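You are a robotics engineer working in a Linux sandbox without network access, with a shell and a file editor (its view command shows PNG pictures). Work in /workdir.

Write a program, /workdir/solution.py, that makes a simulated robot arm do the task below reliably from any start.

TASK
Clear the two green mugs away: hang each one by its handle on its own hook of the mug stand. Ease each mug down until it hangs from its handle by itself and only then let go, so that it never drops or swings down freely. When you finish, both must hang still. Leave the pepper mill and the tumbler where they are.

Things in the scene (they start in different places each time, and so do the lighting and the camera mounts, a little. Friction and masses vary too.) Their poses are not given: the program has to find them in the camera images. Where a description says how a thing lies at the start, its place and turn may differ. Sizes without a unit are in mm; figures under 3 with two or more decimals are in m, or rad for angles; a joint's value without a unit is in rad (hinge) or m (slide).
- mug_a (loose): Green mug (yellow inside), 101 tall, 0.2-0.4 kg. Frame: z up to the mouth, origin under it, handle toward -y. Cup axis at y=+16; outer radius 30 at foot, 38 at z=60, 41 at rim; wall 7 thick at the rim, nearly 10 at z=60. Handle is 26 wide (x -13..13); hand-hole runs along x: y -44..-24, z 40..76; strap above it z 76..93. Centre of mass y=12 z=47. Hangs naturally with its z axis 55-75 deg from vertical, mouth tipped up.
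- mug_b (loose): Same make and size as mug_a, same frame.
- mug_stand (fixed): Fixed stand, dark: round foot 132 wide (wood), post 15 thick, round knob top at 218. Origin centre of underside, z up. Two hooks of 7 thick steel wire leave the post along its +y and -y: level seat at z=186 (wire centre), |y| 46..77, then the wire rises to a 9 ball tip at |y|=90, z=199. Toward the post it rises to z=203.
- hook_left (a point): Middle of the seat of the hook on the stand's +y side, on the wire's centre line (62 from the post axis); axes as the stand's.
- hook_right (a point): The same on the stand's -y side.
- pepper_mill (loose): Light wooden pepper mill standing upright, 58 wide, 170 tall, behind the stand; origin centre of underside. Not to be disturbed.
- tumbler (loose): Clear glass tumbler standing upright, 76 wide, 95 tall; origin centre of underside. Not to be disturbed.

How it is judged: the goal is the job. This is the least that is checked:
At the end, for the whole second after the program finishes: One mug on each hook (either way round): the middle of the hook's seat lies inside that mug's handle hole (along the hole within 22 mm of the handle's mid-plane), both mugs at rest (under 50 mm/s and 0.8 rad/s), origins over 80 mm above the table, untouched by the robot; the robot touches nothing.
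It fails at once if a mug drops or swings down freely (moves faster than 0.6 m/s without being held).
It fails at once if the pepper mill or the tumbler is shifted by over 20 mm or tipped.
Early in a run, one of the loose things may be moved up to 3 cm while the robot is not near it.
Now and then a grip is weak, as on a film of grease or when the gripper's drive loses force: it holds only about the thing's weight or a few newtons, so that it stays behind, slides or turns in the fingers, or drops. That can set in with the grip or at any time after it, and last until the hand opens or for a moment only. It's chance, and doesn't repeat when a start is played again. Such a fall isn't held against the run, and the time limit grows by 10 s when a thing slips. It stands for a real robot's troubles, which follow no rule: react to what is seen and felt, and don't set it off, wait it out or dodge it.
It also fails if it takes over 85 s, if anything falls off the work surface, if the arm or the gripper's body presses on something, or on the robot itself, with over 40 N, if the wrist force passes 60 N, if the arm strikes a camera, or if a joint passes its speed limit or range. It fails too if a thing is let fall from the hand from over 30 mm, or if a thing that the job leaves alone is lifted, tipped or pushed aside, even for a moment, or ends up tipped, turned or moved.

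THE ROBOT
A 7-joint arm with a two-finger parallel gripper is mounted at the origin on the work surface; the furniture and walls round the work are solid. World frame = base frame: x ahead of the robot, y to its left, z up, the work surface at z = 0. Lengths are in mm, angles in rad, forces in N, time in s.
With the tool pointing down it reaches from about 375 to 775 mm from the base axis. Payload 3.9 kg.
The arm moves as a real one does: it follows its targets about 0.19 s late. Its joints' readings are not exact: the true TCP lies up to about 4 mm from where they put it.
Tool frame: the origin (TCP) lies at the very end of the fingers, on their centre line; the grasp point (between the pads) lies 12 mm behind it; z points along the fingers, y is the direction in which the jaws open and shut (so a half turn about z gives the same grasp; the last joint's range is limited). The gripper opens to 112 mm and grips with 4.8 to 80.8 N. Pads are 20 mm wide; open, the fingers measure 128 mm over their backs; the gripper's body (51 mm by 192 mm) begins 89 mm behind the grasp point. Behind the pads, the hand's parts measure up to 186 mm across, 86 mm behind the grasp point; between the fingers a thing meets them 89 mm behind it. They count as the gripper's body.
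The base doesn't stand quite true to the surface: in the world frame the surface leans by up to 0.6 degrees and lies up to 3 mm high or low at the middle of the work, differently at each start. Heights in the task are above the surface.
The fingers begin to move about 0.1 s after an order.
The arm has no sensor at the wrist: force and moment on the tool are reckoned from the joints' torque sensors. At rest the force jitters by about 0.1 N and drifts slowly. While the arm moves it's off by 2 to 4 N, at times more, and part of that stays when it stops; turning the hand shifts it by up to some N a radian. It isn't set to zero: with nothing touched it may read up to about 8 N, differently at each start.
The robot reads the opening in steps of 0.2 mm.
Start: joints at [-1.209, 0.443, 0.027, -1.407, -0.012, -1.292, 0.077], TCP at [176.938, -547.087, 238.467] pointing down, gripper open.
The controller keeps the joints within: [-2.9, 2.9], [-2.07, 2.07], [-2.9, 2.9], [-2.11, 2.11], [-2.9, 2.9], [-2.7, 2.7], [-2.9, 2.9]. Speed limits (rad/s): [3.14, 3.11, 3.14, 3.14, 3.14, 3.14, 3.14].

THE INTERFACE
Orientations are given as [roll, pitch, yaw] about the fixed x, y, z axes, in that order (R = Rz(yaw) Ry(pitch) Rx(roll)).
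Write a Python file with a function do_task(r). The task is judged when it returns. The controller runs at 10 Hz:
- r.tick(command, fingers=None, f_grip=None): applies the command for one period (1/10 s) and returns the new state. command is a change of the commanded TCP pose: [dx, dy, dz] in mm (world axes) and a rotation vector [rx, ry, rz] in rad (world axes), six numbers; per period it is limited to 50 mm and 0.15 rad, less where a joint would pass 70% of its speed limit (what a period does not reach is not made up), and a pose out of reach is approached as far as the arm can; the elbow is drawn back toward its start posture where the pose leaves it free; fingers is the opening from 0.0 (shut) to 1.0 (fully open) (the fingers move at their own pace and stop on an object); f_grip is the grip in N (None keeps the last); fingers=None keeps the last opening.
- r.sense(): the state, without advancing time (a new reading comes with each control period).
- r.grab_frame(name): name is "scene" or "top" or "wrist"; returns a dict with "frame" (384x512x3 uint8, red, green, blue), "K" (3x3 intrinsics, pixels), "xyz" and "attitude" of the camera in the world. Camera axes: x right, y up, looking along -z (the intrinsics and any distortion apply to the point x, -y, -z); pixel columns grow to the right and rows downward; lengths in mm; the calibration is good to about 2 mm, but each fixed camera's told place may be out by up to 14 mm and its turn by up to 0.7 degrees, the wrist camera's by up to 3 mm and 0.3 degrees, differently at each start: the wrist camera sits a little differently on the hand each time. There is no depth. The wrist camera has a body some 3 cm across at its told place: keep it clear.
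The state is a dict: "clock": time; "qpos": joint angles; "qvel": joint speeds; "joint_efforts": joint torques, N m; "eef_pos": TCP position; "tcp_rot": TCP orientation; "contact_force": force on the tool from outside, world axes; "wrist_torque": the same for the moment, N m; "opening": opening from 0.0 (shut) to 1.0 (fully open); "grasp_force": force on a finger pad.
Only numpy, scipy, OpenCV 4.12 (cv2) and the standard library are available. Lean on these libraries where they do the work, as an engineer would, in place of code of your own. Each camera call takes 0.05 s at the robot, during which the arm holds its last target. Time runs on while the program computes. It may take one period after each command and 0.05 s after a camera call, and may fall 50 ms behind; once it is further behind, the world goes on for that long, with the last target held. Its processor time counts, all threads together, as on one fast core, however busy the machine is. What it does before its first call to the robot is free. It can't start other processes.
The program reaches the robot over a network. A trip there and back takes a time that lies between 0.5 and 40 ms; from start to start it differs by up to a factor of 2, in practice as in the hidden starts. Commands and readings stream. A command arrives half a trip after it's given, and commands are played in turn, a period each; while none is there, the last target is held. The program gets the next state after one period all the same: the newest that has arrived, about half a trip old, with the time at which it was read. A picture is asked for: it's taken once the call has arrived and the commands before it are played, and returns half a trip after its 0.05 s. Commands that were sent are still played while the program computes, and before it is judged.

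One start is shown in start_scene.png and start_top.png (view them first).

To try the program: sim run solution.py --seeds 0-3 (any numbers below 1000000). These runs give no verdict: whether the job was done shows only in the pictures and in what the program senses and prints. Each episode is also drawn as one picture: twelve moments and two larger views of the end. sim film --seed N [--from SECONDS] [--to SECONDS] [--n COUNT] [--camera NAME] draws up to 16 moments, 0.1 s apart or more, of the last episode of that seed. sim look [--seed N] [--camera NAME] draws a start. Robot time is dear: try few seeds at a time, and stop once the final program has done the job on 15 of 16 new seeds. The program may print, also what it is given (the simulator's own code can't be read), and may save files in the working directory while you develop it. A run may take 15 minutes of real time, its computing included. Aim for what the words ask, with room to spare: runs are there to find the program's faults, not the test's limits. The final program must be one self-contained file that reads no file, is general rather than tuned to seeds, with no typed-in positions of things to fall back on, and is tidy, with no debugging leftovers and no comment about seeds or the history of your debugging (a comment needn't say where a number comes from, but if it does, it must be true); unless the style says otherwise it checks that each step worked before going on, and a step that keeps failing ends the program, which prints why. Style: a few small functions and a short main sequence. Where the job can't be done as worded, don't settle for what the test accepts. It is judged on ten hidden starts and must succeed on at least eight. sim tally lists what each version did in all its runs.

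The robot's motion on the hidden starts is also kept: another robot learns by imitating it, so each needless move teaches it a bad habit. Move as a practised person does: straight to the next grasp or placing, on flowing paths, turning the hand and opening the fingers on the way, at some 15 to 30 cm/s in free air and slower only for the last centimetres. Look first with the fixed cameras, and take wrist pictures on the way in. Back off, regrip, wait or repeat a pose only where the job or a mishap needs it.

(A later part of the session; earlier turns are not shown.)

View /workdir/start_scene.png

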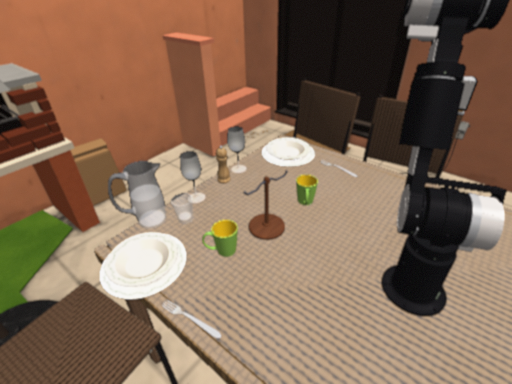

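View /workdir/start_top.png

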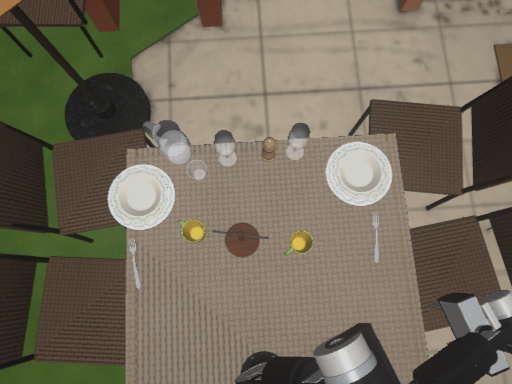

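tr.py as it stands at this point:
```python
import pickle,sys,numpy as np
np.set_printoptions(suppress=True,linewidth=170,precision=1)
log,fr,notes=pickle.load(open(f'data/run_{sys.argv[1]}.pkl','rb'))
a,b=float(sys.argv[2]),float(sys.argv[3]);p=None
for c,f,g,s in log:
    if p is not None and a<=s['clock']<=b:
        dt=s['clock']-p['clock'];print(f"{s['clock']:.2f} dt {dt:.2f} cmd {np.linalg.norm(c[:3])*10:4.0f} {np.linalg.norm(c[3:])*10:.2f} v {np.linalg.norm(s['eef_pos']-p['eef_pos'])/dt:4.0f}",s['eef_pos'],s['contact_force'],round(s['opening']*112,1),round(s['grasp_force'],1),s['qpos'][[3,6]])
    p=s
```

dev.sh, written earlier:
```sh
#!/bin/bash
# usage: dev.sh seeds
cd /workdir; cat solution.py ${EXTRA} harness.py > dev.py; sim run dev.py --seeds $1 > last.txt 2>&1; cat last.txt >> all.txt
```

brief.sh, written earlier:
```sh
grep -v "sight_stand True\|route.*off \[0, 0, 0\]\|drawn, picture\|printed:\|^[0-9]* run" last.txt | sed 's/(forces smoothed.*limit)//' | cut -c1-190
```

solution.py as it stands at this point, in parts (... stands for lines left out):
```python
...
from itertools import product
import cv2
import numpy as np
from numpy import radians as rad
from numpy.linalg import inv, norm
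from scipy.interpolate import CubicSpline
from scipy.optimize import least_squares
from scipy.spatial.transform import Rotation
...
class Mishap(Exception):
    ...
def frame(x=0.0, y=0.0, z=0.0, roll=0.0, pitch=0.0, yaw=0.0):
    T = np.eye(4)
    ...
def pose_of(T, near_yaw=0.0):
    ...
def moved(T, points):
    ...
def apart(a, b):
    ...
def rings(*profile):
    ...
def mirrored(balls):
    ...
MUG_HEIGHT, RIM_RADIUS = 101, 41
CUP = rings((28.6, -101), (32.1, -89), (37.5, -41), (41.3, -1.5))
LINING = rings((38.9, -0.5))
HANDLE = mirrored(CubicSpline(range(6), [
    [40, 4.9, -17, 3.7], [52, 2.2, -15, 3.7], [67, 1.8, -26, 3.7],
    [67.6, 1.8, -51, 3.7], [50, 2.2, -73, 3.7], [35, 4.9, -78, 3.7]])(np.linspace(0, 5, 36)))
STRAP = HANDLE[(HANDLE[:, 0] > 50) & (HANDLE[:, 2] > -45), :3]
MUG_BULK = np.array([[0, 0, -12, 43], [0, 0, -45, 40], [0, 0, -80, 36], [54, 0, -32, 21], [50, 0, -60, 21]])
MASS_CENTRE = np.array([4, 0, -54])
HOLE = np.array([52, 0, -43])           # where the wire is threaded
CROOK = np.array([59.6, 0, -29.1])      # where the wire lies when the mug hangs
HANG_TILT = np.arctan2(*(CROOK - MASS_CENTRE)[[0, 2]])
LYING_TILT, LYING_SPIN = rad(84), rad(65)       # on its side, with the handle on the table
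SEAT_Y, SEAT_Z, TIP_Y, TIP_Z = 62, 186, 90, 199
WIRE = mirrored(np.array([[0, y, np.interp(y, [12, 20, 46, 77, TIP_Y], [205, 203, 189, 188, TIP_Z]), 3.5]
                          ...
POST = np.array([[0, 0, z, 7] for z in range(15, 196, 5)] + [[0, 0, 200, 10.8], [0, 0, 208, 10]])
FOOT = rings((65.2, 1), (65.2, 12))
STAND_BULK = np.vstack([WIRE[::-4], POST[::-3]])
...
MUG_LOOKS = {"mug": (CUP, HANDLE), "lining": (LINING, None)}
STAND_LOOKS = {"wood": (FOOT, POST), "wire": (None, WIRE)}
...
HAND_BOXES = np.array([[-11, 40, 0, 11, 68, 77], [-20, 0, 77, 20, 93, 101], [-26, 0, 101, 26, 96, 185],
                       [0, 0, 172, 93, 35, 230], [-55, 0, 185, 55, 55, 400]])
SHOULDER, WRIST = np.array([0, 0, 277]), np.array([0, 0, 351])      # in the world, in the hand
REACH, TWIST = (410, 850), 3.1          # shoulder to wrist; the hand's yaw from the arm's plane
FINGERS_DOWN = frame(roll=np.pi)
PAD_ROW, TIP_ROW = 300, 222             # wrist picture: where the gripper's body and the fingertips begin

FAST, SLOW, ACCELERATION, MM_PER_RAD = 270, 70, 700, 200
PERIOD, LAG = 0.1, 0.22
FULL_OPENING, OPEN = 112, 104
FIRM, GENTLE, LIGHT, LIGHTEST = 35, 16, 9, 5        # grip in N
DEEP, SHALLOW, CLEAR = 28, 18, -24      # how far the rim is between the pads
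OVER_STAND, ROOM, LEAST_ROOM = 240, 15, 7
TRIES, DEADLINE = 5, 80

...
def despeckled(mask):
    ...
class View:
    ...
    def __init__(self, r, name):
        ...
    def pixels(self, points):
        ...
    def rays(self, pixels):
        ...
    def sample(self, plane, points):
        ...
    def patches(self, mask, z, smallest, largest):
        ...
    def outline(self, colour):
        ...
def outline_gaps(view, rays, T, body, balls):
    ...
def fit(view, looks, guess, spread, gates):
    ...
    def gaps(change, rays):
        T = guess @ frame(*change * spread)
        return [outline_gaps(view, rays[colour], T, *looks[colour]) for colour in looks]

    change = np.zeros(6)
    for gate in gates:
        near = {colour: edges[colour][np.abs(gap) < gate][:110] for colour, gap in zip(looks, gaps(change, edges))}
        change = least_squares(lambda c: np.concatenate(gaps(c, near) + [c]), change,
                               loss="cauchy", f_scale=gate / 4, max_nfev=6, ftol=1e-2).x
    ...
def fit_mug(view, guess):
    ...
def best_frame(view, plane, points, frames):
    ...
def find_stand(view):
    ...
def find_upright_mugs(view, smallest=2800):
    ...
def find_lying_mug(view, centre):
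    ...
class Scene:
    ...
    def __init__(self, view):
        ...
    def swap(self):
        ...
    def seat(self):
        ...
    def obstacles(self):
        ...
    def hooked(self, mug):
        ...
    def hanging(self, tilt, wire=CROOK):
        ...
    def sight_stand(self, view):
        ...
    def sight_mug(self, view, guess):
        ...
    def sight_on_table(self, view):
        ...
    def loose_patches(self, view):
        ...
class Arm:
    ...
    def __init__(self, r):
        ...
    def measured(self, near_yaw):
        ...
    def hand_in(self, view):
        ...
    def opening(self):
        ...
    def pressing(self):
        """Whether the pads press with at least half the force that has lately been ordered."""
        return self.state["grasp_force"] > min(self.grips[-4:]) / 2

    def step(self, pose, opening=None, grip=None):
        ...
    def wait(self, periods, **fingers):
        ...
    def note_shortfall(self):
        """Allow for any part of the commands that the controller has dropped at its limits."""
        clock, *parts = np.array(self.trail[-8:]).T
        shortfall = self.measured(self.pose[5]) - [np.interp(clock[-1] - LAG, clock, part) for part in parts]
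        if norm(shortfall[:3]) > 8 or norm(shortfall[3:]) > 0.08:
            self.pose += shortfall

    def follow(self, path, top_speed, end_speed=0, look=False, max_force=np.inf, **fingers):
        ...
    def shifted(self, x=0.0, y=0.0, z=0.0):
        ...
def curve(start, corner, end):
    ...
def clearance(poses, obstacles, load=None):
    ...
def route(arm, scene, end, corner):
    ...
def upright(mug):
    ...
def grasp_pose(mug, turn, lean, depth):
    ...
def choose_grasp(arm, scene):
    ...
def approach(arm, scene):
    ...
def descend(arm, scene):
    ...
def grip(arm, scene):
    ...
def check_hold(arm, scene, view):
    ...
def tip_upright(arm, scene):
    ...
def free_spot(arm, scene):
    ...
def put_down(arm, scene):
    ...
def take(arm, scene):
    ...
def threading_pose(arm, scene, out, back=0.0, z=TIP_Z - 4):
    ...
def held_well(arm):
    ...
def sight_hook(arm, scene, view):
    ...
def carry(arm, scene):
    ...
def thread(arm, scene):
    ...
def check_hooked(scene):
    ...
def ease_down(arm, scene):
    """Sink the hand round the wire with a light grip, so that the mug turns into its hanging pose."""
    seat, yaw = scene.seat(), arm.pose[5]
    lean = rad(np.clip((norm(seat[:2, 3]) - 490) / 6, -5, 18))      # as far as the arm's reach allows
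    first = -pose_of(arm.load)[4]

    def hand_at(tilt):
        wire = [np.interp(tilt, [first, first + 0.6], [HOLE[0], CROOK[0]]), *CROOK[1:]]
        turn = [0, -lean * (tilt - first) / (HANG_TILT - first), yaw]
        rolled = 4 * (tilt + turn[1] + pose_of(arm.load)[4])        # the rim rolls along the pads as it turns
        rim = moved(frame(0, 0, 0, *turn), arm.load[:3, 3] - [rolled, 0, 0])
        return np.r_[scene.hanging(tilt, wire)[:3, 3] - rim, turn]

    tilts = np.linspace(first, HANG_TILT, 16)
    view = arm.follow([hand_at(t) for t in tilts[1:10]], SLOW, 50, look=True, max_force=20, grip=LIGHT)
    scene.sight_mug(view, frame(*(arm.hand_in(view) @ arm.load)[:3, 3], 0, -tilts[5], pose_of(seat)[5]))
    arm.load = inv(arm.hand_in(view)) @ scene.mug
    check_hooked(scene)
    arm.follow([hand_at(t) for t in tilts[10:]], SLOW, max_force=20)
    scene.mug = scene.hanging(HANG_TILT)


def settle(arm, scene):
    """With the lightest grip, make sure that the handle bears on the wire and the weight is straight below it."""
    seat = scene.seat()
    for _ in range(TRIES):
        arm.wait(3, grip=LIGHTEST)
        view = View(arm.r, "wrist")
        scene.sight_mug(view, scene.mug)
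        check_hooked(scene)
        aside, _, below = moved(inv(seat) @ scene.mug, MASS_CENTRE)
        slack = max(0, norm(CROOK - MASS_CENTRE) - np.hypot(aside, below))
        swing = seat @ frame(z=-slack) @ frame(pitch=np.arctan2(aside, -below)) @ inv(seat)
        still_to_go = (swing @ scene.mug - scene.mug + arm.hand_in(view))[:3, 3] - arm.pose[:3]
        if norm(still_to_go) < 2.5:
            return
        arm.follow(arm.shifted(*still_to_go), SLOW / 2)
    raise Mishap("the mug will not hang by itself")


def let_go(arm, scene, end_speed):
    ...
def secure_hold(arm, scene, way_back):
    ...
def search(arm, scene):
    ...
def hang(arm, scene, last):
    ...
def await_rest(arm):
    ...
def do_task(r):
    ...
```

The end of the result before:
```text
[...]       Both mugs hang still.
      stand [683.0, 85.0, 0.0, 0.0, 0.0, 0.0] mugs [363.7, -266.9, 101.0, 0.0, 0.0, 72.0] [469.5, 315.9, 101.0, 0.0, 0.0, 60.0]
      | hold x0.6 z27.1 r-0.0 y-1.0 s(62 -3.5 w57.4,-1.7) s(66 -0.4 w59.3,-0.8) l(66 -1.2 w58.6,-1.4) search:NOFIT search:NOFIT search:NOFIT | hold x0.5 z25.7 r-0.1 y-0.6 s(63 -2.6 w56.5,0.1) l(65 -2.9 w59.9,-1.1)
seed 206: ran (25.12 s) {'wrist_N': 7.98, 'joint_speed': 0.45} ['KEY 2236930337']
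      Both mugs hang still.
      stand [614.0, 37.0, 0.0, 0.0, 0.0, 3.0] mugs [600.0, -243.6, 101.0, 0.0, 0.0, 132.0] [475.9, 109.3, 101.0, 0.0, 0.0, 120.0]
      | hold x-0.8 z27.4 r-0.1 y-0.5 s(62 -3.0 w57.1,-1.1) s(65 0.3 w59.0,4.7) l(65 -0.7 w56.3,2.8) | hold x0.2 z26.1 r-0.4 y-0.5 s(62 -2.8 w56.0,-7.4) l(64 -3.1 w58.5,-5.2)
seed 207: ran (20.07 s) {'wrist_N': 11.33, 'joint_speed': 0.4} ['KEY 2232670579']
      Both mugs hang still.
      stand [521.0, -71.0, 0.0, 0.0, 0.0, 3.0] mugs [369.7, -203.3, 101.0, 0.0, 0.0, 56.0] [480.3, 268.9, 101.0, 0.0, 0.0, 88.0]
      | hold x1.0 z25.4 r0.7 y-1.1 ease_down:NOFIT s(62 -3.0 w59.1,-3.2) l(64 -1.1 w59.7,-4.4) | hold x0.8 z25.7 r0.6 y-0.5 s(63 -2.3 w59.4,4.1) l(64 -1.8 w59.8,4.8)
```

```bash
cd /workdir; awk '/^seed 205/,/^seed 206/' last.txt | sed -n '30,62p' | cut -c1-170; python3 tr.py 1956998552 13 15.5|cut -c1-120; echo; python3 tr.py 1747735630 11.4 13.6 | cut -c1-120; awk '/^seed 207/,0' last.txt | grep -A3 "> ease_down" | cut -c1-170;  sim film --seed 205 --from 13 --to 17.5 --n 16 --camera wrist
```

```text
     10.3    route 4ms f9 room 14 off [0, 0, 0]
     11.8 > grip
     11.8    choose_grasp 24ms f10 [ 0.  0. 28.]
     11.8    route 4ms f10 room 161 off [0, 0, 0]
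     12.5    fit_mug 33ms f11 n1351 [468.2, 320.4, 105.9, -0.0, 0.5, 61.3] hand [-1.2, -2.1, -54.0, -0.2, 0.7, 0.9] wire [-47.0, -272.5, 82.9] com [-214.8, 175.1, -137.1]
     13.7 > carry
     13.7    route 0ms f11 room 36 off [0, 0, 0]
     14.0 > search
     14.2    route 0ms f11 room 120 off [0, 0, 0]
     15.3    fit_mug 16ms f12 n0 [634.1, 148.8, 146.8, -0.0, -66.0, 0.2] hand [-3.1, -198.0, -112.4, -0.3, -66.0, -40.9] wire [59.6, 0.0, -29.1] com [0.0, -0.0, -60.9]
     15.3    fit_mug 44ms f12 n0 [608.7, 149.2, 184.6, -2.1, 30.3, 1.2] hand [-21.9, -180.8, -74.6, -2.2, 30.3, -40.2] wire [63.4, -3.3, 42.5] com [-100.1, -2.0, -53.2]
     15.3    fit_mug 16ms f12 n0 [660.7, 148.9, 127.6, -180.0, -85.4, -179.9] hand [17.0, -215.6, -131.5, -178.4, -85.4, 137.2] wire [59.6, 0.0, -29.1] com [29.2, 0.0, -5
     15.3 > approach
     15.3    route 0ms f12 room 155 off [0, 0, 0]
     15.9 > grip
     15.9    choose_grasp 24ms f13 [ 0.  0. 28.]
     15.9    route 0ms f13 room 159 off [0, 0, 0]
     16.7    fit_mug 34ms f14 n1330 [471.1, 324.0, 106.5, -0.2, -0.1, 59.9] hand [-0.8, -4.2, -57.2, -0.1, 0.4, 5.6] wire [-44.0, -273.1, 81.8] com [-211.3, 179.0, -136.5
     17.9 > carry
     17.9    route 0ms f14 room 36 off [0, 0, 0]
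     19.0    fit_mug 28ms f15 n1274 [579.7, 265.0, 230.0, 0.4, -0.3, 11.8] hand [0.5, 1.8, 25.5, 0.3, 0.1, -0.8] wire [79.1, -135.3, -40.2] com [-100.8, 117.5, -13.2]
     19.0    sight_stand True [686.8, 90.3, 4.2, 0.6, -0.4, 0.2]
     19.0 > thread
     19.5    fit_mug 34ms f16 n935 [627.1, 223.3, 243.1, 0.0, -0.1, -0.0] hand [0.5, 1.9, 25.7, -0.1, 0.0, -0.6] wire [58.2, -73.0, -52.3] com [-53.9, 73.2, -2.1]
     19.5    sight_stand True [687.3, 88.8, 3.7, 0.6, -0.2, 0.5]
     20.3 > ease_down
     21.3    fit_mug 66ms f17 n775 [623.3, 147.3, 194.1, 1.3, -23.1, 0.2] hand [-1.0, 1.9, 25.1, 1.0, -16.7, -0.9] wire [56.3, 0.8, -28.1] com [-38.1, -0.4, -44.2]
     21.8 > settle
     22.1    fit_mug 36ms f18 n1171 [633.8, 147.6, 153.6, 4.3, -62.9, -1.1] hand [-4.1, 1.4, 26.7, 3.0, -44.8, -1.2] wire [56.5, 0.1, -29.8] com [-2.6, 1.2, -57.8]
     22.1 > let_go
     23.1    fit_mug 36ms f19 n982 [632.8, 146.1, 149.1, -1.4, -65.0, 5.1] hand [4.3, -0.8, -9.8, 0.4, -46.9, 2.4] wire [59.9, -1.1, -30.9] com [-2.9, -0.2, -60.4]
     23.1 > await_rest
seed 206: ran (25.12 s)
13.02 dt 0.10 cmd   82 0.03 v   84 [468.9 319.5 100.7] [-0.8  1.  -1.9] 104.0 0.0 [-1.7 -0.3]
13.12 dt 0.10 cmd   59 0.02 v   84 [468.6 319.8  92.4] [-0.9  1.1 -1.1] 104.0 0.0 [-1.7 -0.3]
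13.22 dt 0.10 cmd    0 0.00 v   74 [468.4 319.8  85. ] [-0.5  0.8 -1.7] 104.0 0.0 [-1.7 -0.3]
13.32 dt 0.10 cmd    0 0.00 v   44 [468.1 319.7  80.6] [-0.2  1.2 -0.6] 97.1 0.0 [-1.7 -0.3]
13.42 dt 0.10 cmd    0 0.00 v   14 [468.2 319.9  79.2] [-0.7  1.4 -0.1] 85.5 0.0 [-1.7 -0.3]
13.52 dt 0.10 cmd    0 0.00 v    2 [468.2 319.8  79. ] [-0.3  2.1  4.2] 80.7 15.8 [-1.7 -0.3]
13.62 dt 0.10 cmd   67 0.00 v    3 [468.  319.7  79. ] [0.3 2.3 1.9] 80.7 15.9 [-1.7 -0.3]
13.72 dt 0.10 cmd  133 0.00 v    9 [467.1 319.4  79.2] [-0.9  1.4 -2.9] 81.0 8.3 [-1.7 -0.3]
13.82 dt 0.10 cmd  184 0.90 v   43 [465.9 318.4  83.1] [-1.2  0.9 -2.3] 81.0 8.1 [-1.7 -0.3]
13.92 dt 0.10 cmd  251 1.26 v  132 [469.6 317.5  95.8] [-0.9  0.2 -3.1] 80.7 8.1 [-1.6 -0.3]
14.02 dt 0.10 cmd  256 1.31 v  196 [478.6 313.8 112.8] [-0.9  1.6 -2.3] 59.7 0.0 [-1.6 -0.3]
14.12 dt 0.10 cmd    0 0.00 v  218 [490.2 309.3 130.6] [ 0.1 -0.3 -1.6] 34.6 0.0 [-1.6 -0.2]
14.22 dt 0.10 cmd    0 0.00 v  152 [499.  305.1 142.3] [-0.1  0.2 -1.4] 39.3 0.0 [-1.5 -0.1]
14.32 dt 0.10 cmd   69 0.00 v   58 [501.7 302.9 146.9] [ 1.   2.3 -2.4] 51.1 0.0 [-1.5 -0.1]
14.42 dt 0.10 cmd  138 0.00 v   52 [502.8 301.6 151.8] [ 0.5  1.  -2.2] 63.7 0.0 [-1.5 -0.1]
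14.52 dt 0.10 cmd  207 0.00 v   96 [503.9 300.4 161.3] [-0.6  0.5 -2.5] 76.0 0.0 [-1.5 -0.1]
14.62 dt 0.10 cmd  212 0.00 v  154 [505.1 299.2 176.5] [ 0.3  0.6 -1.5] 88.6 0.0 [-1.5 -0.1]
14.72 dt 0.10 cmd  175 0.00 v  190 [506.1 298.2 195.4] [ 0.6 -0.3 -0.1] 100.4 0.0 [-1.4 -0.1]
14.82 dt 0.10 cmd  136 0.00 v  193 [506.9 297.1 214.7] [-0.7 -0.  -1.5] 103.5 0.0 [-1.4 -0.1]
14.92 dt 0.10 cmd   95 0.00 v  167 [507.  296.9 231.4] [-0.3  0.4  0.7] 104.0 0.0 [-1.4 -0.1]
15.02 dt 0.10 cmd   50 0.00 v  132 [506.7 297.3 244.6] [ 0.5  1.  -0.1] 104.0 0.0 [-1.4 -0.1]
15.12 dt 0.10 cmd    0 0.00 v   90 [506.2 298.3 253.5] [-0.4  0.4 -0.7] 104.0 0.0 [-1.3 -0.1]
15.22 dt 0.10 cmd    0 0.00 v   45 [505.7 299.2 258. ] [ 0.1  0.4 -0.9] 104.0 0.0 [-1.3 -0.1]
15.32 dt 0.10 cmd    0 0.00 v   15 [505.5 299.2 259.4] [-0.4  0.9 -1. ] 104.0 0.0 [-1.3 -0.1]
15.47 dt 0.16 cmd   61 0.00 v    5 [505.6 299.  260.1] [-1.   0.6 -1.6] 104.0 0.0 [-1.3 -0.1]

11.45 dt 0.10 cmd  267 1.25 v  264 [452.7  16.8 252.8] [-2.1 -4.9 -0.3] 104.0 0.0 [-1.8 -0.9]
11.55 dt 0.10 cmd  267 1.27 v  268 [454.8  42.  261.8] [-2.2 -5.6  1.7] 104.0 0.0 [-1.8 -0.9]
11.65 dt 0.10 cmd  267 1.28 v  270 [456.9  67.6 270.3] [-2.5 -4.7  3.4] 104.0 0.0 [-1.7 -1. ]
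11.75 dt 0.10 cmd  267 1.29 v  265 [459.   93.4 275.5] [-1.9 -4.9  2.5] 104.0 0.0 [-1.7 -1.1]
11.85 dt 0.10 cmd  267 1.29 v  264 [461.1 119.6 278.4] [-3.1 -5.6  1.9] 104.0 0.0 [-1.7 -1.1]
11.95 dt 0.10 cmd  267 1.28 v  263 [463.2 145.8 279.6] [-2.  -5.6  2.5] 104.0 0.0 [-1.6 -1.2]
12.05 dt 0.10 cmd  267 1.27 v  264 [465.4 172.1 279.1] [-1.3 -5.9  0.7] 104.0 0.0 [-1.6 -1.2]
12.15 dt 0.10 cmd  266 1.26 v  265 [467.5 198.4 277. ] [-0.7 -4.6  4.7] 104.0 0.0 [-1.6 -1.3]
12.25 dt 0.10 cmd  253 1.18 v  264 [469.7 224.4 273.2] [-1.3 -4.5  2.6] 104.0 0.0 [-1.6 -1.4]
12.35 dt 0.10 cmd  216 0.99 v  260 [471.7 249.8 267.9] [ 1.  -5.8  2.7] 104.0 0.0 [-1.5 -1.4]
12.45 dt 0.10 cmd  178 0.80 v  241 [473.1 273.1 261.8] [ 0.9 -4.7  1.8] 104.0 0.0 [-1.5 -1.5]
12.62 dt 0.17 cmd  139 0.63 v  182 [473.5 301.7 251.9] [ 1.  -4.5  1.8] 104.0 0.0 [-1.5 -1.6]
12.72 dt 0.10 cmd  185 0.02 v  112 [474.2 312.2 247.9] [ 1.9 -4.5  3.5] 104.0 0.0 [-1.5 -1.6]
12.82 dt 0.10 cmd  253 0.03 v  161 [473.8 326.3 240.2] [ 1.6 -4.   2.4] 104.0 0.0 [-1.5 -1.6]
12.92 dt 0.10 cmd  244 0.03 v  214 [467.  339.7 224.9] [-1.1 -3.7  2.7] 104.0 0.0 [-1.5 -1.6]
13.02 dt 0.10 cmd  208 0.03 v  226 [458.9 347.1 205.2] [ 0.5 -4.9  2.1] 104.0 0.0 [-1.5 -1.6]
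13.12 dt 0.10 cmd  170 0.03 v  222 [451.9 352.8 184.9] [ 1.1 -5.5  4. ] 104.0 0.0 [-1.6 -1.6]
13.22 dt 0.10 cmd  132 0.02 v  200 [446.5 357.  166.1] [-0.5 -3.7  1.9] 104.0 0.0 [-1.6 -1.6]
13.38 dt 0.16 cmd   92 0.02 v  149 [441.9 359.9 143.1] [ 1.2 -2.9  1.2] 104.0 0.0 [-1.6 -1.6]
13.47 dt 0.10 cmd   81 0.05 v   97 [441.2 360.6 133.4] [-0.8 -3.3  2.5] 104.0 0.0 [-1.6 -1.6]
13.57 dt 0.10 cmd   81 0.04 v   93 [440.9 358.9 124.3] [ 1.3 -3.7  0.5] 104.0 0.0 [-1.7 -1.6]
      6.3 > ease_down
      7.2    fit_mug 48ms f6 n0 [479.7, -126.5, 192.0, 2.2, -23.6, 4.0] hand [-1.3, 2.6, 20.3, 2.1, -19.7, -1.6] wire [58.0, -2.2, -25.0] com [-37.6, 3.7, -48.4]
      7.2    fit_mug 64ms f6 n1214 [479.8, -126.8, 197.1, 1.7, -21.5, 4.3] hand [-0.9, 2.2, 25.4, 1.7, -17.6, -1.3] wire [57.0, -2.1, -27.6] com [-39.3, 3.0, -44.2]
      7.7 > settle
--
     15.4 > ease_down
     16.4    fit_mug 33ms f13 n781 [470.6, -5.5, 192.2, 1.5, -25.5, 4.9] hand [-2.0, 2.2, 25.1, 1.6, -23.2, -0.6] wire [58.5, 0.2, -29.0] com [-38.1, -0.1, -46.3]
     16.9 > settle
     17.1    fit_mug 28ms f14 n1112 [482.9, -4.0, 150.9, 14.2, -62.7, -6.8] hand [-5.8, 1.6, 25.9, 11.4, -55.2, -9.8] wire [59.4, 4.1, -29.5] com [-2.3, 2.1, -60.7]
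picture: /workdir/pics/part_1_205.png
```

View /workdir/pics/part_1_205.png

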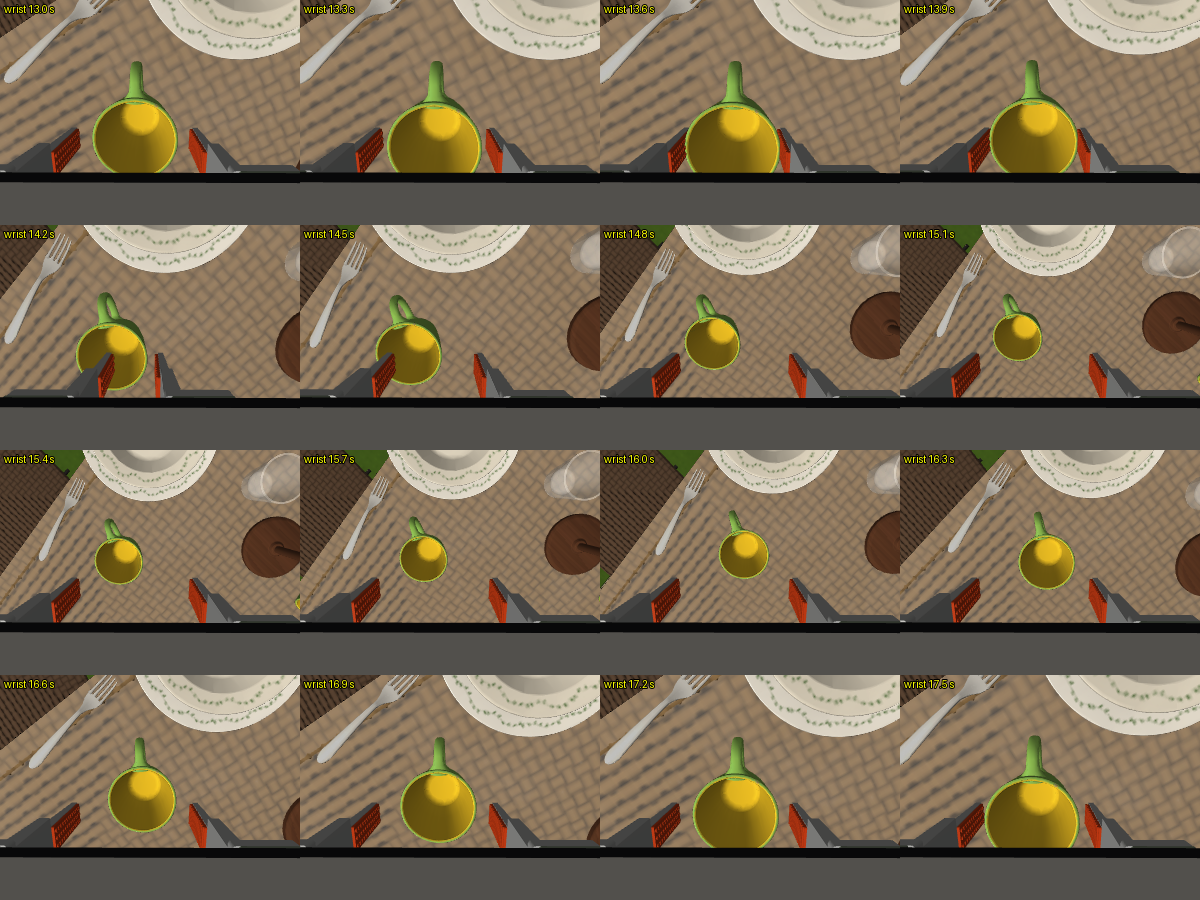

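```bash
cd /workdir; cat > ed.py <<'EOF'
s=open('/workdir/solution.py').read()
def rep(a,b):
    global s
    assert s.count(a)==1,(s.count(a),a)
    s=s.replace(a,b)
def block(a,b,new):
    global s
    i=s.index(a);j=s.index(b,i);s=s[:i]+new+s[j:]
def save(): open('/workdir/solution.py','w').write(s)
EOF
python3 - <<'EOF'
from ed import *
rep("max_nfev=6","max_nfev=10")
rep('''with at least half the force that has lately been ordered."""
        return self.state["grasp_force"] > min(self.grips[-4:]) / 2''','''with about the force that has lately been ordered."""
        return self.state["grasp_force"] > 0.7 * min(self.grips[-4:])''')
block("        shortfall = self.measured","        if norm(shortfall[:3])",'''        earlier = np.array([np.interp(clock[-1] - np.linspace(*LAG, 20), clock, part) for part in parts]).T
        shortfall = min(self.measured(self.pose[5]) - earlier, key=norm)
''')
rep("PERIOD, LAG = 0.1, 0.22","PERIOD, LAG = 0.1, (0.15, 0.32)")
rep("    tilts = np.linspace(first, HANG_TILT, 16)\n","    tilts = np.linspace(first, HANG_TILT + rad(2), 16)      # the pads' friction holds the mug back a little\n")
rep("norm(still_to_go) < 2.5","norm(still_to_go) < 3")
save()
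EOF
cat > inj_hook.py <<'EOF'

# injected faults: first threading aimed 16 mm off; second mug let slip half way down
_tp,_ed=threading_pose,ease_down
_n={'ease':0,'thr':0}
_th=thread
def thread(arm,scene):
    _n['thr']+=1; _th(arm,scene)
def threading_pose(arm,scene,out,back=0.0,z=TIP_Z-4):
    return _tp(arm,scene,out,back+(17 if _n['thr']==1 and out<120 else 0),z)
def settle(arm,scene,_s=settle):
    _n['ease']+=1
    if _n['ease']==2:
        arm.follow(arm.shifted(*(scene.hanging(rad(48))-scene.hanging(HANG_TILT))[:3,3]),30); arm.wait(3)
        arm.load=None; arm.wait(2,opening=OPEN); raise Mishap('INJECTED slip')
    _s(arm,scene)
EOF
cat > inj_lie.py <<'EOF'

# injected fault: each mug is first laid on its side
_take=take; _done=set()
def take(arm,scene):
    if scene.side not in _done:
        _done.add(scene.side)
        global choose_grasp
        approach(arm,scene); _c=choose_grasp
        yaw=pose_of(scene.mug)[5]; turn=rad(-50) if yaw>rad(90) else rad(50)
        choose_grasp=lambda a,s:(turn,rad(-25),SHALLOW)
        grip(arm,scene); choose_grasp=_c
        arm.follow(arm.shifted(z=30),100,grip=70)
        x,y=scene.mug[:2,3]; az=yaw+turn
        lie=frame(x,y,54,yaw=az)@frame(pitch=rad(68))@frame(yaw=-turn); lie[:2,3]+=40*np.array([np.cos(az),np.sin(az)])
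        end=pose_of(lie@inv(arm.load),arm.pose[5])
        arm.follow(end+[0,0,25,0,0,0],120); arm.follow(end,50); arm.wait(2); arm.load=None; arm.wait(4,opening=112)
        raise Mishap('INJECTED lying')
    _take(arm,scene)
EOF
EXTRA=inj_hook.py ./dev.sh 203; bash brief.sh;  EXTRA=inj_lie.py ./dev.sh 204; bash brief.sh
```

```text
seed 203: ran (26.96 s)
  peaks : {'wrist_N': 13.68, 'joint_speed': 0.4}
    At 6.6 s the way was blocked.
    At 23.1 s INJECTED slip.
    Both mugs hang still.
    KEY 3498319683
    stand [587.0, -56.0, 0.0, 0.0, 0.0, -12.0] mugs [493.9, -195.3, 101.0, 0.0, 0.0, 64.0] [475.6, 357.5, 101.0, 0.0, 0.0, 104.0]
      0.0 > approach
      2.2 > grip
      2.2    choose_grasp 28ms f2 [ 0.  0. 28.]
      3.0    fit_mug 64ms f3 n1333 [499.6, -213.8, 105.1, 0.5, 0.5, 65.6] hand [-4.7, 0.5, -57.7, 0.9, 0.7, -1.1] wire [105.0, -37.9, 83.0] com [-61.6, -90.3, -135.9]
      4.2 > carry
      4.2    route 2ms f3 room 36 off [0, -60, 0]
      5.4    fit_mug 27ms f4 n1329 [493.9, -224.6, 224.4, 0.1, 0.7, 0.8] hand [-0.2, 0.2, 25.6, 0.0, 0.5, -0.3] wire [85.0, 88.5, -36.7] com [-59.4, -104.3, -16.7]
      5.4 > thread
      6.0    fit_mug 40ms f5 n1357 [501.6, -193.3, 238.8, -0.2, 1.1, -12.7] hand [0.1, 0.1, 26.0, -0.3, 1.1, -0.1] wire [62.7, 74.3, -48.8] com [-58.5, -74.5, -4.1]
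      6.6 > secure_hold
      8.2    fit_mug 28ms f6 n1470 [502.7, -201.3, 238.5, -2.4, 1.6, -17.1] hand [3.3, 0.1, 24.3, -2.4, 1.7, -4.7] wire [53.6, 88.2, -44.9] com [-57.1, -84.0, -4.3]
      8.2 > carry
      8.5    fit_mug 20ms f7 n1441 [502.9, -201.6, 238.6, -2.1, 0.8, -17.1] hand [3.4, 0.1, 24.5, -2.2, 0.8, -4.8] wire [52.8, 88.2, -46.1] com [-56.1, -84.1, -4.3]
      8.5 > thread
      9.1    fit_mug 43ms f8 n1470 [506.1, -194.0, 241.9, -2.2, 1.4, -12.7] hand [3.4, 0.0, 24.8, -2.2, 1.4, -4.8] wire [58.3, 75.8, -49.8] com [-54.9, -75.5, -0.3]
      9.9 > ease_down
     10.9    fit_mug 48ms f9 n1403 [514.3, -119.4, 186.5, 0.3, -26.7, -12.8] hand [0.7, 0.1, 25.1, -0.2, -20.2, -5.2] wire [59.1, -0.0, -28.2] com [-37.9, 0.9, -47.5]
     11.4 > settle
     11.7    fit_mug 44ms f10 n1462 [526.2, -123.0, 149.6, 0.9, -61.5, -9.8] hand [-4.3, -0.1, 29.9, -0.0, -43.7, -1.6] wire [58.9, -2.4, -28.3] com [-4.2, 3.1, -60.5]
     12.3    fit_mug 32ms f11 n1524 [527.4, -123.5, 148.0, 4.0, -63.2, -15.8] hand [-3.4, 0.1, 32.5, 0.4, -45.6, -5.3] wire [58.9, 1.9, -28.3] com [-2.2, 0.6, -60.6]
     12.3 > let_go
     13.2    fit_mug 28ms f12 n1595 [527.1, -125.8, 147.9, 2.6, -64.2, -12.6] hand [-1.4, -3.9, 12.1, 0.2, -46.4, -3.0] wire [58.5, 2.0, -29.2] com [-1.7, -0.3, -59.9]
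     13.2 > approach
     15.2 > grip
     15.2    choose_grasp 28ms f13 [ 0.  0. 28.]
     15.9    fit_mug 30ms f14 n1223 [465.1, 352.2, 101.2, -0.4, 2.3, 107.2] hand [-3.5, 1.7, -60.0, -0.3, 2.5, 0.4] wire [-393.0, -25.8, 69.7] com [-216.1, 329.5, -135.3]
     17.2 > carry
     19.0    fit_mug 28ms f15 n1318 [543.2, 133.8, 233.3, 0.2, 0.5, 1.9] hand [0.4, 0.1, 27.2, 0.1, 0.8, -1.1] wire [57.1, -148.7, -45.5] com [-88.1, 131.1, -5.7]
     19.0 > thread
     19.6    fit_mug 31ms f16 n1032 [565.1, 70.1, 240.6, 0.3, 0.7, -13.1] hand [0.4, 0.1, 27.3, 0.1, 0.9, -1.2] wire [59.6, -74.0, -52.3] com [-54.7, 74.7, -1.0]
     20.4 > ease_down
     21.4    fit_mug 32ms f17 n888 [543.4, -2.0, 188.6, 1.4, -25.1, -11.7] hand [-1.7, -0.1, 27.7, 1.1, -17.8, -1.0] wire [57.8, -0.2, -28.0] com [-38.0, 0.3, -46.1]
     21.9 > settle
     23.1 > search
     24.5    fit_mug 52ms f18 n863 [558.4, -7.9, 142.4, 15.5, -68.6, -25.7] hand [18.3, -2.7, -119.5, 15.5, -68.2, -15.1] wire [59.0, 7.2, -29.4] com [3.3, -1.7, -60.6]
     24.5 > await_rest
seed 204: ran (49.08 s, 0.14 s of it while the program computed)
  peaks : {'wrist_N': 27.34, 'joint_speed': 0.61}
    At 7.8 s INJECTED lying.
    At 30.3 s INJECTED lying.
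    Both mugs hang still.
    KEY 538002816
    stand [671.0, -38.0, 0.0, 0.0, 0.0, -9.0] mugs [524.8, -273.6, 101.0, 0.0, 0.0, 68.0] [449.5, 240.5, 101.0, 0.0, 0.0, 72.0]
      0.0 > approach
      2.3    sight_stand False [671.0, -38.0, 0.0, 0.0, 0.0, -9.0]
      2.3 > grip
      3.3    fit_mug 47ms f3 n1455 [516.8, -260.1, 106.2, -0.7, 0.1, 67.7] hand [-0.6, 3.2, -38.8, -14.7, 15.1, -43.6] wire [203.5, -73.6, 79.2] com [-116.0, -177.8, -133.8]
      7.8 > search
      9.6    fit_mug 16ms f4 n0 [611.0, -91.3, 143.5, 0.0, -65.9, -9.0] hand [35.1, -162.1, -114.3, -0.4, -66.0, -126.7] wire [59.6, -0.0, -29.1] com [-0.0, -0.0, -60.9]
      9.6    fit_mug 16ms f4 n0 [597.0, -89.1, 173.1, -0.0, -37.2, -9.0] hand [43.7, -150.8, -84.7, -0.2, -37.4, -126.9] wire [59.6, 0.0, -29.1] com [-29.2, -0.0, -53.5]
      9.6    fit_mug 16ms f4 n0 [637.3, -95.4, 124.3, 180.0, -85.5, 171.0] hand [19.0, -183.3, -133.4, -177.9, -85.3, 50.9] wire [59.6, -0.0, -29.1] com [29.2, -0.0, -53.5]
      9.6 > approach
     10.2    fit_mug 48ms f5 n939 [497.2, -217.7, 54.8, -79.9, 26.6, 27.7] hand [4.9, 0.9, -210.4, -79.6, 27.0, -90.2] wire [120.6, -198.6, 64.6] com [-112.3, -185.7, -141.4]
     10.2    fit_mug 36ms f5 n939 [497.2, -217.8, 54.8, -79.9, 26.5, 27.7] hand [4.9, 0.9, -210.5, -79.6, 27.0, -90.2] wire [120.6, -198.6, 64.7] com [-112.3, -185.8, -141.5]
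     10.2    fit_mug 32ms f5 n411 [542.3, -305.4, 20.1, 102.5, 23.1, 39.8] hand [-93.6, 2.5, -245.6, 102.8, 23.4, -78.0] wire [140.6, 216.8, -132.1] com [-119.5, -181.4, -156.8]
     10.2    fit_mug 28ms f5 n0 [512.9, -211.5, 55.2, 82.0, 27.1, -172.0] hand [3.1, -15.8, -210.1, 81.9, 26.6, 69.9] wire [-204.3, 29.5, 95.6] com [-113.6, -185.3, -139.3]
     10.2 > grip
     10.2    choose_grasp 4ms f5 [ 0.94 -1.22 18.  ]
     11.2    fit_mug 35ms f6 n1304 [497.1, -217.6, 49.8, -80.4, 26.8, 27.5] hand [9.2, 2.8, -62.5, -71.0, 32.1, -80.9] wire [113.2, -201.4, 82.0] com [-110.0, -192.5, -147.7]
     12.2 > tip_upright
     13.9    fit_mug 48ms f7 n1283 [537.0, -314.5, 117.6, 3.3, 1.4, 55.6] hand [-6.7, 0.6, 11.4, 3.2, 1.6, -54.4] wire [251.5, 41.4, 74.3] com [-90.5, -236.3, -124.1]
     13.9 > put_down
     15.7 > grip
     15.7    choose_grasp 16ms f7 [ 0.  0. 28.]
     16.7    fit_mug 48ms f8 n1444 [541.9, -310.0, 104.4, -2.2, 0.8, 58.8] hand [4.7, -3.3, -38.4, -1.1, 0.7, -7.1] wire [247.4, 21.1, 87.9] com [-81.5, -233.1, -137.4]
     18.1 > carry
     19.2    fit_mug 43ms f9 n1195 [563.2, -207.0, 219.8, 0.1, 0.6, 7.6] hand [0.5, 1.3, 26.9, 0.1, 0.1, -0.8] wire [102.2, 109.7, -31.0] com [-70.2, -129.6, -22.0]
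     19.2 > thread
     19.7    fit_mug 60ms f10 n1192 [585.1, -154.5, 240.3, 0.3, 0.3, -6.6] hand [0.6, 1.3, 27.2, 0.3, 0.2, -0.9] wire [58.4, 77.8, -50.2] com [-55.5, -77.0, -3.9]
     20.5 > ease_down
     21.5    fit_mug 38ms f11 n1175 [590.2, -74.0, 193.3, 1.1, -22.6, -6.1] hand [-1.4, 1.2, 27.5, 1.0, -15.9, -0.9] wire [57.0, -3.1, -28.1] com [-39.0, 3.5, -44.2]
     22.0 > settle
     22.3    fit_mug 44ms f12 n1578 [601.7, -77.4, 150.1, 4.5, -62.7, -7.4] hand [-4.7, 0.6, 29.4, 3.7, -44.1, -1.5] wire [58.4, -1.4, -27.9] com [-1.9, 3.6, -60.2]
     22.3 > let_go
     23.2    fit_mug 42ms f13 n1633 [602.4, -77.3, 147.5, 2.3, -64.6, -6.0] hand [2.1, 1.6, 11.9, 1.9, -46.2, -0.1] wire [59.5, -1.8, -28.1] com [-0.5, 2.9, -61.2]
     23.2 > approach
     24.8 > grip
     25.8    fit_mug 40ms f15 n1465 [439.1, 235.4, 107.6, -0.8, -0.4, 75.9] hand [2.1, -0.5, -37.2, -14.1, 14.2, -41.8] wire [-133.6, -269.4, 78.7] com [-246.6, 173.5, -134.9]
     30.3 > search
     32.1    fit_mug 12ms f16 n0 [616.1, 45.5, 146.4, -0.3, -65.9, -6.1] hand [-326.0, -32.2, -112.6, -0.1, -65.9, -132.3] wire [59.6, 0.0, -29.1] com [-0.0, 0.0, -60.9]
     32.1    fit_mug 16ms f16 n0 [602.1, 47.2, 176.0, -0.2, -37.2, -6.3] hand [-316.4, -21.8, -82.9, -0.0, -37.3, -132.3] wire [59.6, 0.0, -29.1] com [-29.2, -0.0, -53.5]
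     32.1    fit_mug 12ms f16 n0 [642.6, 42.6, 127.2, -178.5, -85.5, 172.1] hand [-343.9, -51.9, -131.7, -179.6, -85.4, 47.3] wire [59.6, 0.0, -29.1] com [29.2, 0.0, -53.5]
     32.1 > approach
     32.9    fit_mug 28ms f17 n949 [419.3, 270.3, 53.6, -80.0, 26.2, 34.8] hand [8.2, -3.1, -209.0, -80.2, 26.3, -91.5] wire [4.7, -208.1, -298.7] com [-236.8, 161.5, -145.1]
     32.9    fit_mug 24ms f17 n0 [475.3, 197.2, 56.2, 87.0, 24.7, 42.5] hand [-83.9, -5.0, -206.2, 86.9, 24.9, -83.8] wire [-23.5, 122.3, 251.9] com [-246.6, 172.8, -136.6]
     32.9    fit_mug 40ms f17 n951 [419.3, 270.4, 53.7, -80.0, 26.2, 34.8] hand [8.2, -3.1, -208.9, -80.2, 26.4, -91.5] wire [4.4, -208.0, -298.8] com [-236.8, 161.5, -145.0]
     32.9    fit_mug 32ms f17 n0 [423.0, 272.9, 53.4, 79.5, 38.8, -159.2] hand [8.1, -7.5, -209.3, 79.8, 38.7, 74.7] wire [-198.1, 69.6, -296.6] com [-241.1, 159.0, -145.4]
     32.9 > grip
     32.9    choose_grasp 4ms f17 [ 0.94 -1.22 18.  ]
     33.8    fit_mug 36ms f18 n1313 [419.1, 271.0, 50.4, -80.2, 26.3, 34.8] hand [8.6, 2.8, -63.0, -70.9, 31.9, -80.1] wire [2.7, -209.6, -299.8] com [-236.9, 162.1, -148.2]
     34.8 > tip_upright
     36.5    fit_mug 52ms f19 n1272 [472.0, 177.6, 120.7, 4.8, 0.2, 63.5] hand [-7.1, 0.7, 12.3, 4.9, 0.2, -53.6] wire [-36.3, -229.2, 87.6] com [-211.7, 120.6, -121.8]
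     36.5 > put_down
     38.2 > grip
     38.2    choose_grasp 24ms f19 [ 0.  0. 28.]
     39.3    fit_mug 64ms f20 n1458 [472.9, 182.9, 107.1, -0.9, -0.2, 64.7] hand [-0.2, -0.9, -35.5, 0.2, -0.4, -9.1] wire [-45.9, -237.6, 78.2] com [-206.3, 124.6, -135.5]
     40.6 > carry
     41.8    fit_mug 44ms f21 n1238 [576.0, 149.3, 227.8, 0.1, 0.3, 7.5] hand [0.2, 1.1, 25.7, 0.1, 0.5, -0.3] wire [75.9, -120.2, -38.4] com [-98.6, 99.6, -14.9]
     41.8 > thread
     42.3    fit_mug 62ms f22 n1051 [619.1, 119.6, 241.6, 0.2, 0.9, -6.6] hand [0.3, 1.1, 25.5, 0.1, 1.0, -0.4] wire [59.8, -73.2, -51.0] com [-55.5, 73.4, -2.9]
     43.1 > ease_down
     44.2    fit_mug 24ms f23 n874 [605.6, 45.3, 190.2, 1.6, -25.6, -6.4] hand [-1.9, 1.1, 25.7, 1.3, -18.3, -0.8] wire [57.6, 0.5, -28.7] com [-37.4, -0.1, -46.0]
     44.7 > settle
     45.0    fit_mug 36ms f24 n1142 [617.6, 44.5, 148.6, -0.7, -64.1, -2.0] hand [-7.4, 0.8, 25.5, 0.6, -45.5, 2.5] wire [59.3, -3.0, -29.3] com [-2.0, 1.7, -60.6]
     45.5    fit_mug 56ms f25 n1154 [618.0, 44.1, 146.4, 1.3, -65.5, -4.2] hand [-7.5, 0.7, 25.6, 2.1, -46.9, 0.6] wire [60.4, -1.6, -29.4] com [-1.0, 1.3, -61.6]
     45.5 > let_go
     46.6    fit_mug 27ms f26 n960 [617.6, 45.6, 147.5, -0.5, -65.0, -2.5] hand [-1.1, 2.0, -11.6, 0.8, -46.3, 2.0] wire [59.9, -3.7, -29.8] com [-1.8, 2.5, -61.0]
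     46.6 > await_rest
```

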